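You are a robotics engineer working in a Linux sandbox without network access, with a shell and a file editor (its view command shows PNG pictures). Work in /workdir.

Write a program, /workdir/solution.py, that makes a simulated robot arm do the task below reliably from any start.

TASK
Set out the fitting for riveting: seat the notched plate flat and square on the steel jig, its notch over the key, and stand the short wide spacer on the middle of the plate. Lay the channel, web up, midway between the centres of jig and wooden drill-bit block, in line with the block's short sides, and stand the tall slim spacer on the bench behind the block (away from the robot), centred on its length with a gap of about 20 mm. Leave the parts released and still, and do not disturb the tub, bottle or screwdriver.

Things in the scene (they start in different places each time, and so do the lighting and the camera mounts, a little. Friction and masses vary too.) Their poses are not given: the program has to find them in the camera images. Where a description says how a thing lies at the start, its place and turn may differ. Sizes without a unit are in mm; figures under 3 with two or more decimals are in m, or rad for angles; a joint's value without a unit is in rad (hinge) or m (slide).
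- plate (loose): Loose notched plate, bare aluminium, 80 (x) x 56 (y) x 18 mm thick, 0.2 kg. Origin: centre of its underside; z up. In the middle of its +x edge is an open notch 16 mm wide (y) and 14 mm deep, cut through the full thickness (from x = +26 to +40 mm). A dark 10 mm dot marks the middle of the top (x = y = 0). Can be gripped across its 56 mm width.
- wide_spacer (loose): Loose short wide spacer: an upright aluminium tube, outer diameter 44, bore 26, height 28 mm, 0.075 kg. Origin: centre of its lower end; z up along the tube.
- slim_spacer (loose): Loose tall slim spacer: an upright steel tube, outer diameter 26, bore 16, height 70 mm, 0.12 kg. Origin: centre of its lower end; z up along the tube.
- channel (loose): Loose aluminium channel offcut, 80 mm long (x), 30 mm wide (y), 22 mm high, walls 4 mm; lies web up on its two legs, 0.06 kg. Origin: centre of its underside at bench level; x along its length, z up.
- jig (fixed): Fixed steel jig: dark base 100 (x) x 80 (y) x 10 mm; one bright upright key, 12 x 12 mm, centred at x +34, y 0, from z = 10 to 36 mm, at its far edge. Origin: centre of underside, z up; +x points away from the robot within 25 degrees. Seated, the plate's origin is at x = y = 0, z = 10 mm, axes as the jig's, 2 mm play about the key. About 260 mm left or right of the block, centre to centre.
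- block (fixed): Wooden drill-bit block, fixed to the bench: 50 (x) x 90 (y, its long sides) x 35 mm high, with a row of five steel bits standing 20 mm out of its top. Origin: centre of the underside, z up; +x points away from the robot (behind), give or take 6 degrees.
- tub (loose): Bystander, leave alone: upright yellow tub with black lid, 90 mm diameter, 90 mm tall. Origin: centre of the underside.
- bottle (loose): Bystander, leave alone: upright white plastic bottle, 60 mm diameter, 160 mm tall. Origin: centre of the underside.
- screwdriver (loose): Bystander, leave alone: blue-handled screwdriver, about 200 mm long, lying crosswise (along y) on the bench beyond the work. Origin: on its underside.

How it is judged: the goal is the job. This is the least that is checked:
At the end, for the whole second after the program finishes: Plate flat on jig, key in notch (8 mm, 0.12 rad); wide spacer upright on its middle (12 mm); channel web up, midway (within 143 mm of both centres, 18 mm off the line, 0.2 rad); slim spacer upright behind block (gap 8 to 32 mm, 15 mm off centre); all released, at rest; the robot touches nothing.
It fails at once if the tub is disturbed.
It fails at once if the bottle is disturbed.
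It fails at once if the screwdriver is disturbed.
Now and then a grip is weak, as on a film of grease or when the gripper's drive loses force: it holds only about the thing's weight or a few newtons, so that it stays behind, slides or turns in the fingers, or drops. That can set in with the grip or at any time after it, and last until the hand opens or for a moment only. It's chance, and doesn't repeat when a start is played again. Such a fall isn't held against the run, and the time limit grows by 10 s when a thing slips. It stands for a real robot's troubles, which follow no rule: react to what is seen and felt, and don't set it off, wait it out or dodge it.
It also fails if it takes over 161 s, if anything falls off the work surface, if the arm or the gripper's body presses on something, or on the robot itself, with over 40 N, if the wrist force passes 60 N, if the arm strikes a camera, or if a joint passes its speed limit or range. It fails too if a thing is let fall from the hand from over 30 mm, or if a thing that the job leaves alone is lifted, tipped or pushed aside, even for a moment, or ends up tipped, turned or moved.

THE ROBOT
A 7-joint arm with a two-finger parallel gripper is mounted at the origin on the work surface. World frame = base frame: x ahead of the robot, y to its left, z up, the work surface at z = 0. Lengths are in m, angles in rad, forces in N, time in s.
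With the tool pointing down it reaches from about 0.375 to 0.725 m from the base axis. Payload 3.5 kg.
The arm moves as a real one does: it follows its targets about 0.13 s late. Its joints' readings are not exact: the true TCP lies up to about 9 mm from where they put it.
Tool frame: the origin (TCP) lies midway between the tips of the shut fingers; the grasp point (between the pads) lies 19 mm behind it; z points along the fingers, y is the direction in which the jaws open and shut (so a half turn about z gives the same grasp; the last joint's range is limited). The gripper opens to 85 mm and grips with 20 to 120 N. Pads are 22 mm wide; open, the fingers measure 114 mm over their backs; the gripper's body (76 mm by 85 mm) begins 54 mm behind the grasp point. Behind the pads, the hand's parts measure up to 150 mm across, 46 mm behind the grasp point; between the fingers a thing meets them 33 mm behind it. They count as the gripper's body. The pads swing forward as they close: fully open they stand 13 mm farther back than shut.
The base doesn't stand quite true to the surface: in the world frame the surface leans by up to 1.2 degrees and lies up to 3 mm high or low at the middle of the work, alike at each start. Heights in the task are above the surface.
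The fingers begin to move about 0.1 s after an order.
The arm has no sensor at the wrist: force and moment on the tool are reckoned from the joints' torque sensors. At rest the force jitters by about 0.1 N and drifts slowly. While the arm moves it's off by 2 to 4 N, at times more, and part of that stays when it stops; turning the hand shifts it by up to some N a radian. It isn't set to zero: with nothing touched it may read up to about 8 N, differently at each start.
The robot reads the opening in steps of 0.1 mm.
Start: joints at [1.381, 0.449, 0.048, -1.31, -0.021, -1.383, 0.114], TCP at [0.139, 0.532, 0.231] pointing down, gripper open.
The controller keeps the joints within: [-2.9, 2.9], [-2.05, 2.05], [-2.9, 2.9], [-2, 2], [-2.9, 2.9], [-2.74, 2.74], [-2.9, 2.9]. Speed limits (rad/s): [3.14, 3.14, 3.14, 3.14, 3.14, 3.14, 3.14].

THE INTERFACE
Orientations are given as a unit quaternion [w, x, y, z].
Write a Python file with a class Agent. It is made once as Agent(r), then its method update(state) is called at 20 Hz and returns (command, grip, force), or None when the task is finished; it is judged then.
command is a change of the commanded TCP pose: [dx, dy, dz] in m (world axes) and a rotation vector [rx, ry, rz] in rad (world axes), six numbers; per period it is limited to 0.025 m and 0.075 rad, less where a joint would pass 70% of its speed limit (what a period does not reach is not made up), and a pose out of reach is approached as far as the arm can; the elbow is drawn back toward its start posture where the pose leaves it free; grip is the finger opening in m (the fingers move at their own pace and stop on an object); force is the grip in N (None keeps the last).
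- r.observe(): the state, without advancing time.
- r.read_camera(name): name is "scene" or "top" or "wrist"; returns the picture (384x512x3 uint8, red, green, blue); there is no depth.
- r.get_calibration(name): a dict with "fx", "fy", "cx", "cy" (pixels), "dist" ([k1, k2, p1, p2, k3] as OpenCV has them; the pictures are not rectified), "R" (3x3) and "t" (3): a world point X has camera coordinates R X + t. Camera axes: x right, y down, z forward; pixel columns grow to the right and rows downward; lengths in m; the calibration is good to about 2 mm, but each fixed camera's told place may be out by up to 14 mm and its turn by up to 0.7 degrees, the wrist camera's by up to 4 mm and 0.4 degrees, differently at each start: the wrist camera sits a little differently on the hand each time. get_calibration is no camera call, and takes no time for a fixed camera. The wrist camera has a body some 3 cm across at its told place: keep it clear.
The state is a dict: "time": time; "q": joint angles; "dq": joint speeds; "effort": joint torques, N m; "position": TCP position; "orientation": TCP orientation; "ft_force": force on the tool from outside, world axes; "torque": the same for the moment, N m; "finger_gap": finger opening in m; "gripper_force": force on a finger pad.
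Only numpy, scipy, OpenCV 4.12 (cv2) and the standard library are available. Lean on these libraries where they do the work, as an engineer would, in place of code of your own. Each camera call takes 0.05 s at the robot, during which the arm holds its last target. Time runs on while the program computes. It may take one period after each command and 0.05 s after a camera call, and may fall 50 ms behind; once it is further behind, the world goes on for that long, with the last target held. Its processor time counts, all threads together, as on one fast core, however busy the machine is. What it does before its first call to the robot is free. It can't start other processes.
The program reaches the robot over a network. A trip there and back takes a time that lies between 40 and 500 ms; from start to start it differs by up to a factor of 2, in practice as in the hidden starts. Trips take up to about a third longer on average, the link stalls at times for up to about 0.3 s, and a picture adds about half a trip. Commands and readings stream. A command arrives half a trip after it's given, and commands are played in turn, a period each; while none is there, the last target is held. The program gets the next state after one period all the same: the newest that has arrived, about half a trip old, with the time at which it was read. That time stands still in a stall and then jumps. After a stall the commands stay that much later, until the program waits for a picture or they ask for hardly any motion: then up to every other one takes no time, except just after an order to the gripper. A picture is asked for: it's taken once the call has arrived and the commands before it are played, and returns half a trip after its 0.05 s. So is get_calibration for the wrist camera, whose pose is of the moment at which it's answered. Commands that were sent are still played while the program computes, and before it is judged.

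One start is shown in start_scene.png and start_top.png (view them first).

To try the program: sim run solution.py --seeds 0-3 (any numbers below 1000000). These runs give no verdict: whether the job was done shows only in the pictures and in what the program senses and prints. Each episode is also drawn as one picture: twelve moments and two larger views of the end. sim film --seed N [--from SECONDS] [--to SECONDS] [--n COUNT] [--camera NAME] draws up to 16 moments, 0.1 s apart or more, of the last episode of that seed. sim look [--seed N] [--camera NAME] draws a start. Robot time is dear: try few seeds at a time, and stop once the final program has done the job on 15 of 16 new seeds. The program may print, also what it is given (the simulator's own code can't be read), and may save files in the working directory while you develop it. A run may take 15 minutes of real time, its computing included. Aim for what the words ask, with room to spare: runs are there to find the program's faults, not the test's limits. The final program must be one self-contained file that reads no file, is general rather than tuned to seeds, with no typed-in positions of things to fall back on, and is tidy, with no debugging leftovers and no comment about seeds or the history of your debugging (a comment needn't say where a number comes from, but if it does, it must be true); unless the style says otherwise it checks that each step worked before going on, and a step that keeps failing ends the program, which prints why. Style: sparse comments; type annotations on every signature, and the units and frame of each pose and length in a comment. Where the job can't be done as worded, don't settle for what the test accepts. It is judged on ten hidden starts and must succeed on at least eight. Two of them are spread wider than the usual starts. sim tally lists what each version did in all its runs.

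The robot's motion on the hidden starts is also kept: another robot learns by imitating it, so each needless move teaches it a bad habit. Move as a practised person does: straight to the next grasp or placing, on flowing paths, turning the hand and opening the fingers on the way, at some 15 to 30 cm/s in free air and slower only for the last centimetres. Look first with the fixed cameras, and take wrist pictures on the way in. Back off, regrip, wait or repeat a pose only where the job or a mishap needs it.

View /workdir/start_scene.png

View /workdir/start_top.png

```bash
cd /workdir; ls -la; sim --help; sim run --help; sim film --help; sim look --help; nproc; python3 --version; python3 -c "import scipy,numpy;print(scipy.__version__,numpy.__version__)"
```

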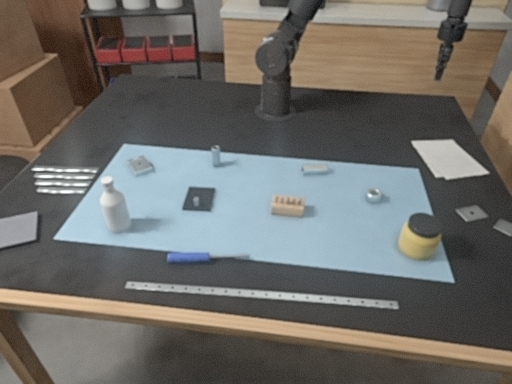

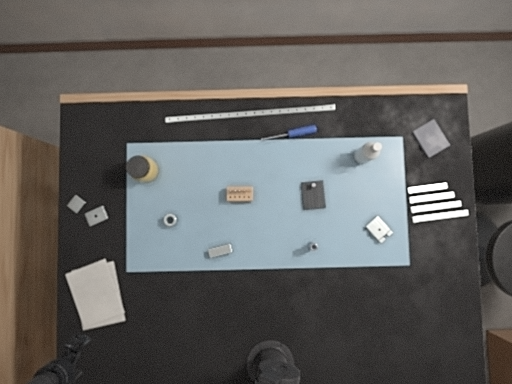

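```text
total 544
drwxr-xr-x  3 agent agent   4096 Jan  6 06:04 .
drwxr-xr-x 23 root  root    4096 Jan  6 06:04 ..
drwxr-xr-x  2 agent agent   4096 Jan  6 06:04 pics
-rw-r--r--  1 agent agent 275908 Jan  1  1970 start_scene.png
-rw-r--r--  1 agent agent 265686 Jan  1  1970 start_top.png
usage: sim [-h] {run,look,film,tally} ...

positional arguments:
  {run,look,film,tally}

options:
  -h, --help            show this help message and exit
usage: sim run [-h] [--seeds SEEDS] [--film] program

positional arguments:
  program

options:
  -h, --help     show this help message and exit
  --seeds SEEDS
  --film
usage: sim film [-h] [--seed SEED] [--from START] [--to STOP] [--n N]
                [--camera CAMERA]

options:
  -h, --help       show this help message and exit
  --seed SEED
  --from START
  --to STOP
  --n N
  --camera CAMERA
usage: sim look [-h] [--seed SEED] [--camera CAMERA]

options:
  -h, --help       show this help message and exit
  --seed SEED
  --camera CAMERA
4
Python 3.13.15
1.16.1 2.3.5
```

```bash
cd /workdir; for s in 0 1 2 3 4 5; do sim look --seed $s --camera top; done; sim look --seed 0 --camera wrist; sim look --seed 0; ls pics; sim tally
```

```text
picture: /workdir/pics/look_1.png
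picture: /workdir/pics/look_2.png
picture: /workdir/pics/look_3.png
picture: /workdir/pics/look_4.png
picture: /workdir/pics/look_5.png
picture: /workdir/pics/look_6.png
picture: /workdir/pics/look_7.png
picture: /workdir/pics/look_8.png
look_1.png
look_2.png
look_3.png
look_4.png
look_5.png
look_6.png
look_7.png
look_8.png
no runs yet
```

```bash
cd /workdir; python3 -c "
import cv2,numpy as np
ims=[cv2.imread(f'pics/look_{i}.png') for i in range(1,9)]
print([i.shape for i in ims])
cv2.imwrite('m.png',np.vstack([np.hstack(ims[i:i+3]) for i in (0,3)]))
cv2.imwrite('m2.png',np.hstack(ims[6:8]))
"
```

View /workdir/m.png

View /workdir/m2.png

```text
[(384, 512, 3), (384, 512, 3), (384, 512, 3), (384, 512, 3), (384, 512, 3), (384, 512, 3), (384, 512, 3), (384, 512, 3)]
```

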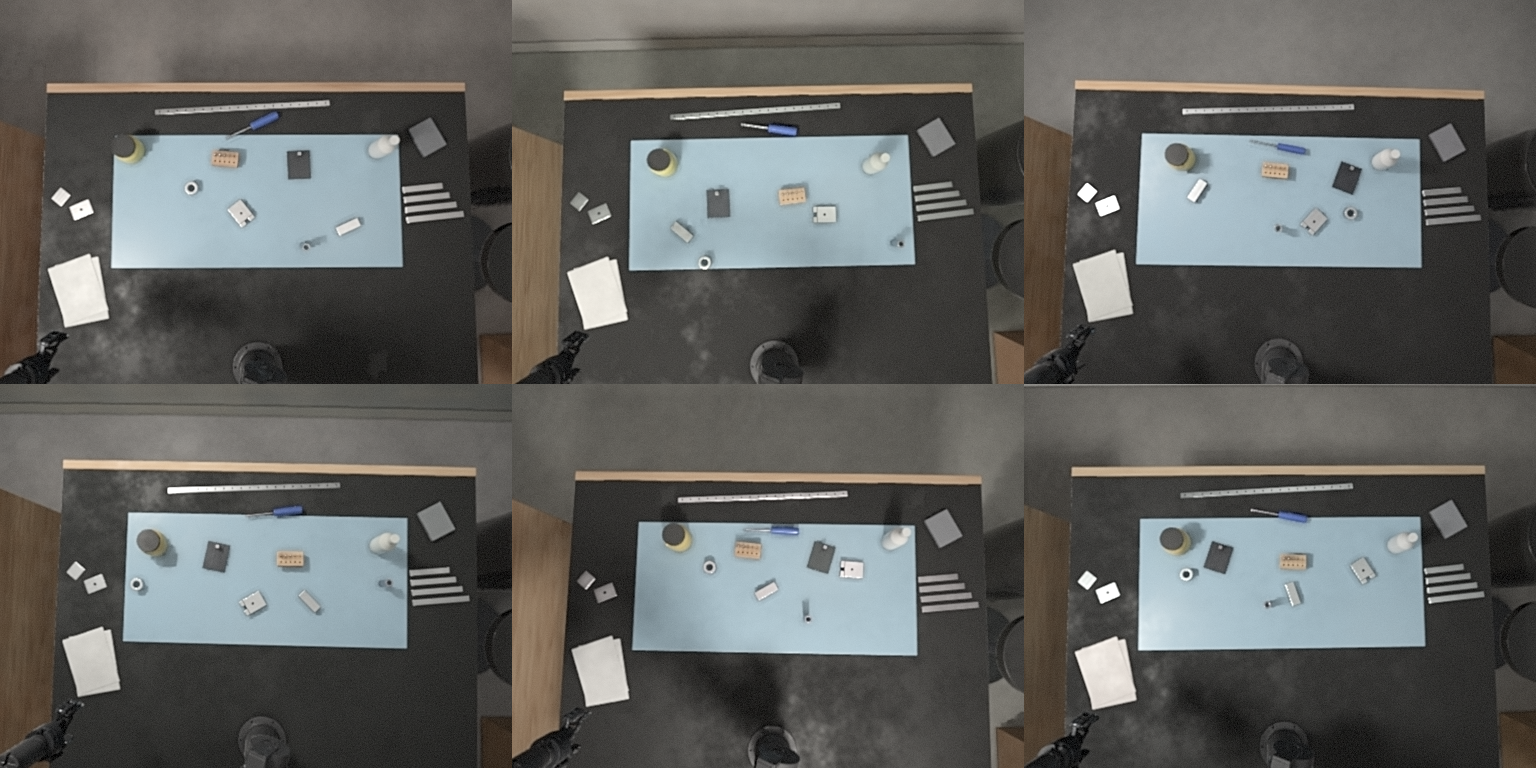

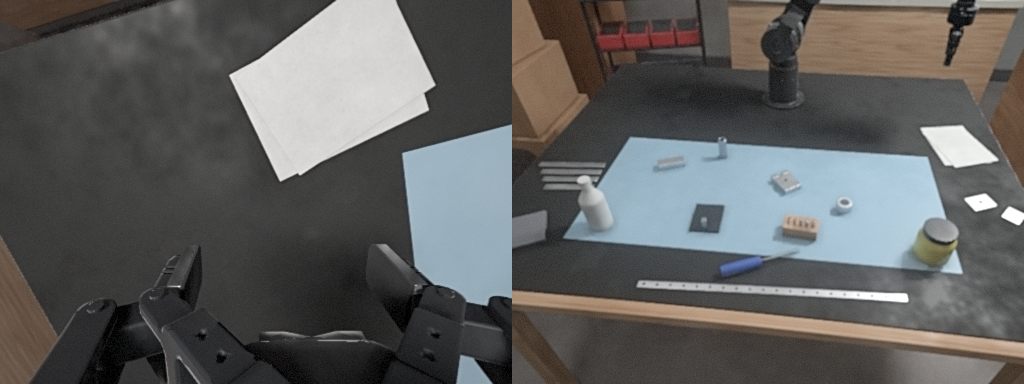

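```bash
cd /workdir; mkdir -p data; cat > probe0.py <<'E'
import numpy as np, pickle, time, os
class Agent:
    def __init__(s,r):
        s.r=r; d={}
        d['state']=r.observe(); print(d['state'])
        for n in ('top','scene','wrist'):
            d[n]=r.read_camera(n); d[n+'_cal']=r.get_calibration(n); print(n,d[n+'_cal'], r.observe()['time'])
        k=len([f for f in os.listdir('data') if f.startswith('p0_')])
        pickle.dump(d,open(f'data/p0_{k}.pkl','wb'))
    def update(s,st):
        print(st['time']); return None
E
sim run probe0.py --seeds 0-0; ls data pics
```

```text
seed 0: ran (2.33 s)
  peaks (forces smoothed over 0.04 s; joint_speed as a share of its limit): {'wrist_N': 0.1, 'joint_speed': 0.0}
  printed:
    {'time': 0.0, 'q': array([ 1.38340607,  0.45127545,  0.05046048, -1.31236032, -0.01756995,
           -1.38279491,  0.11450291]), 'dq': array([-0.00120465, -0.00202917, -0.00158514, -0.00019827,  0.00300988,
            0.00534153,  0.00052894]), 'effort': array([  0.6720947 , -34.35806889,  -1.57843676,  14.39027111,
            -0.71223075,  -0.75454013,  -0.12067686]), 'position': array([0.13565541, 0.5321471 , 0.22877884]), 'orientation': array([-2.00974627e-04,  7.90699038e-01,  6.12196681e-01, -3.19616168e-03]), 'ft_force': array([ 2.27127395,  2.28073954, -3.68725724]), 'torque': array([ 0.29901401, -0.5424985 , -0.15242462]), 'gripper_force': 0.0, 'finger_gap': 0.085455}
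    top {'fx': 337.5634200217826, 'fy': 337.5634200217826, 'cx': 256.48761906926376, 'cy': 194.55432007742763, 'dist': array([-0.01245402,  0.        ,  0.        ,  0.        ,  0.        ]), 'R': array([[-0.01301725, -0.99990152,  0.00524344],
           [-0.99800413,  0.01266814, -0.06186497],
           [ 0.06179246, -0.00603828, -0.99807075]]), 't': array([0.00955857, 0.58587344, 1.14090428])} 0.2
    scene {'fx': 394.25609054097595, 'fy': 394.25609054097595, 'cx': 258.83340334675006, 'cy': 189.7859303345185, 'dist': array([0.04758607, 0.        , 0.        , 0.        , 0.        ]), 'R': array([[-0.10459892,  0.9944742 ,  0.00895104],
           [ 0.65493526,  0.07565375, -0.75188849],
           [-0.74841089, -0.07278437, -0.65922953]]), 't': array([ 0.03980408, -0.34464258,  1.58261416])} 0.475
    wrist {'fx': 278.0102591849772, 'fy': 278.0102591849772, 'cx': 249.39302360554655, 'cy': 193.56892868774312, 'dist': array([-0.00266965,  0.        ,  0.        ,  0.        ,  0.        ]), 'R': array([[ 0.96797488, -0.25101191, -0.00420043],
           [-0.23942972, -0.92808299,  0.28519356],
           [-0.07548533, -0.2750545 , -0.95846074]]), 't': array([0.0200422 , 0.48961831, 0.53244241])} 0.95
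    0.95
1 run
data:
p0_0.pkl

pics:
look_1.png
look_2.png
look_3.png
look_4.png
look_5.png
look_6.png
look_7.png
look_8.png
```

```bash
cd /workdir; cat > a.py <<'E'
import pickle,numpy as np,cv2
from scipy.spatial.transform import Rotation as Ro
np.set_printoptions(precision=4,suppress=True)
d=pickle.load(open('data/p0_0.pkl','rb'))
s=d['state'];Rt=Ro.from_quat(s['orientation'],scalar_first=True).as_matrix();print(Rt)
for n in('top','scene','wrist'):
    c=d[n+'_cal'];print(n,-c['R'].T@c['t'])
c=d['wrist_cal']
print(Rt.T@(-c['R'].T@c['t']-s['position']));print(Rt.T@c['R'].T)
cv2.imwrite('m.png',cv2.resize(d['top'][120:290,100:420,::-1],None,fx=4.5,fy=4.5,interpolation=cv2.INTER_CUBIC))
E
python3 a.py; ls /workdir /workdir/pics
```

View /workdir/m.png

```text
[[ 0.2504  0.9681 -0.0053]
 [ 0.9681 -0.2504 -0.0036]
 [-0.0048 -0.0042 -1.    ]]
top [0.5143 0.009  1.1749]
scene [1.4143 0.1017 0.7838]
wrist [0.138  0.6059 0.3708]
[ 0.0713 -0.0168 -0.1423]
[[-0.0006 -0.9598 -0.2806]
 [ 1.     -0.0006 -0.0001]
 [-0.     -0.2806  0.9598]]
/workdir:
a.py
data
m.png
m2.png
pics
probe0.py
start_scene.png
start_top.png

/workdir/pics:
look_1.png
look_2.png
look_3.png
look_4.png
look_5.png
look_6.png
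look_7.png
look_8.png
```

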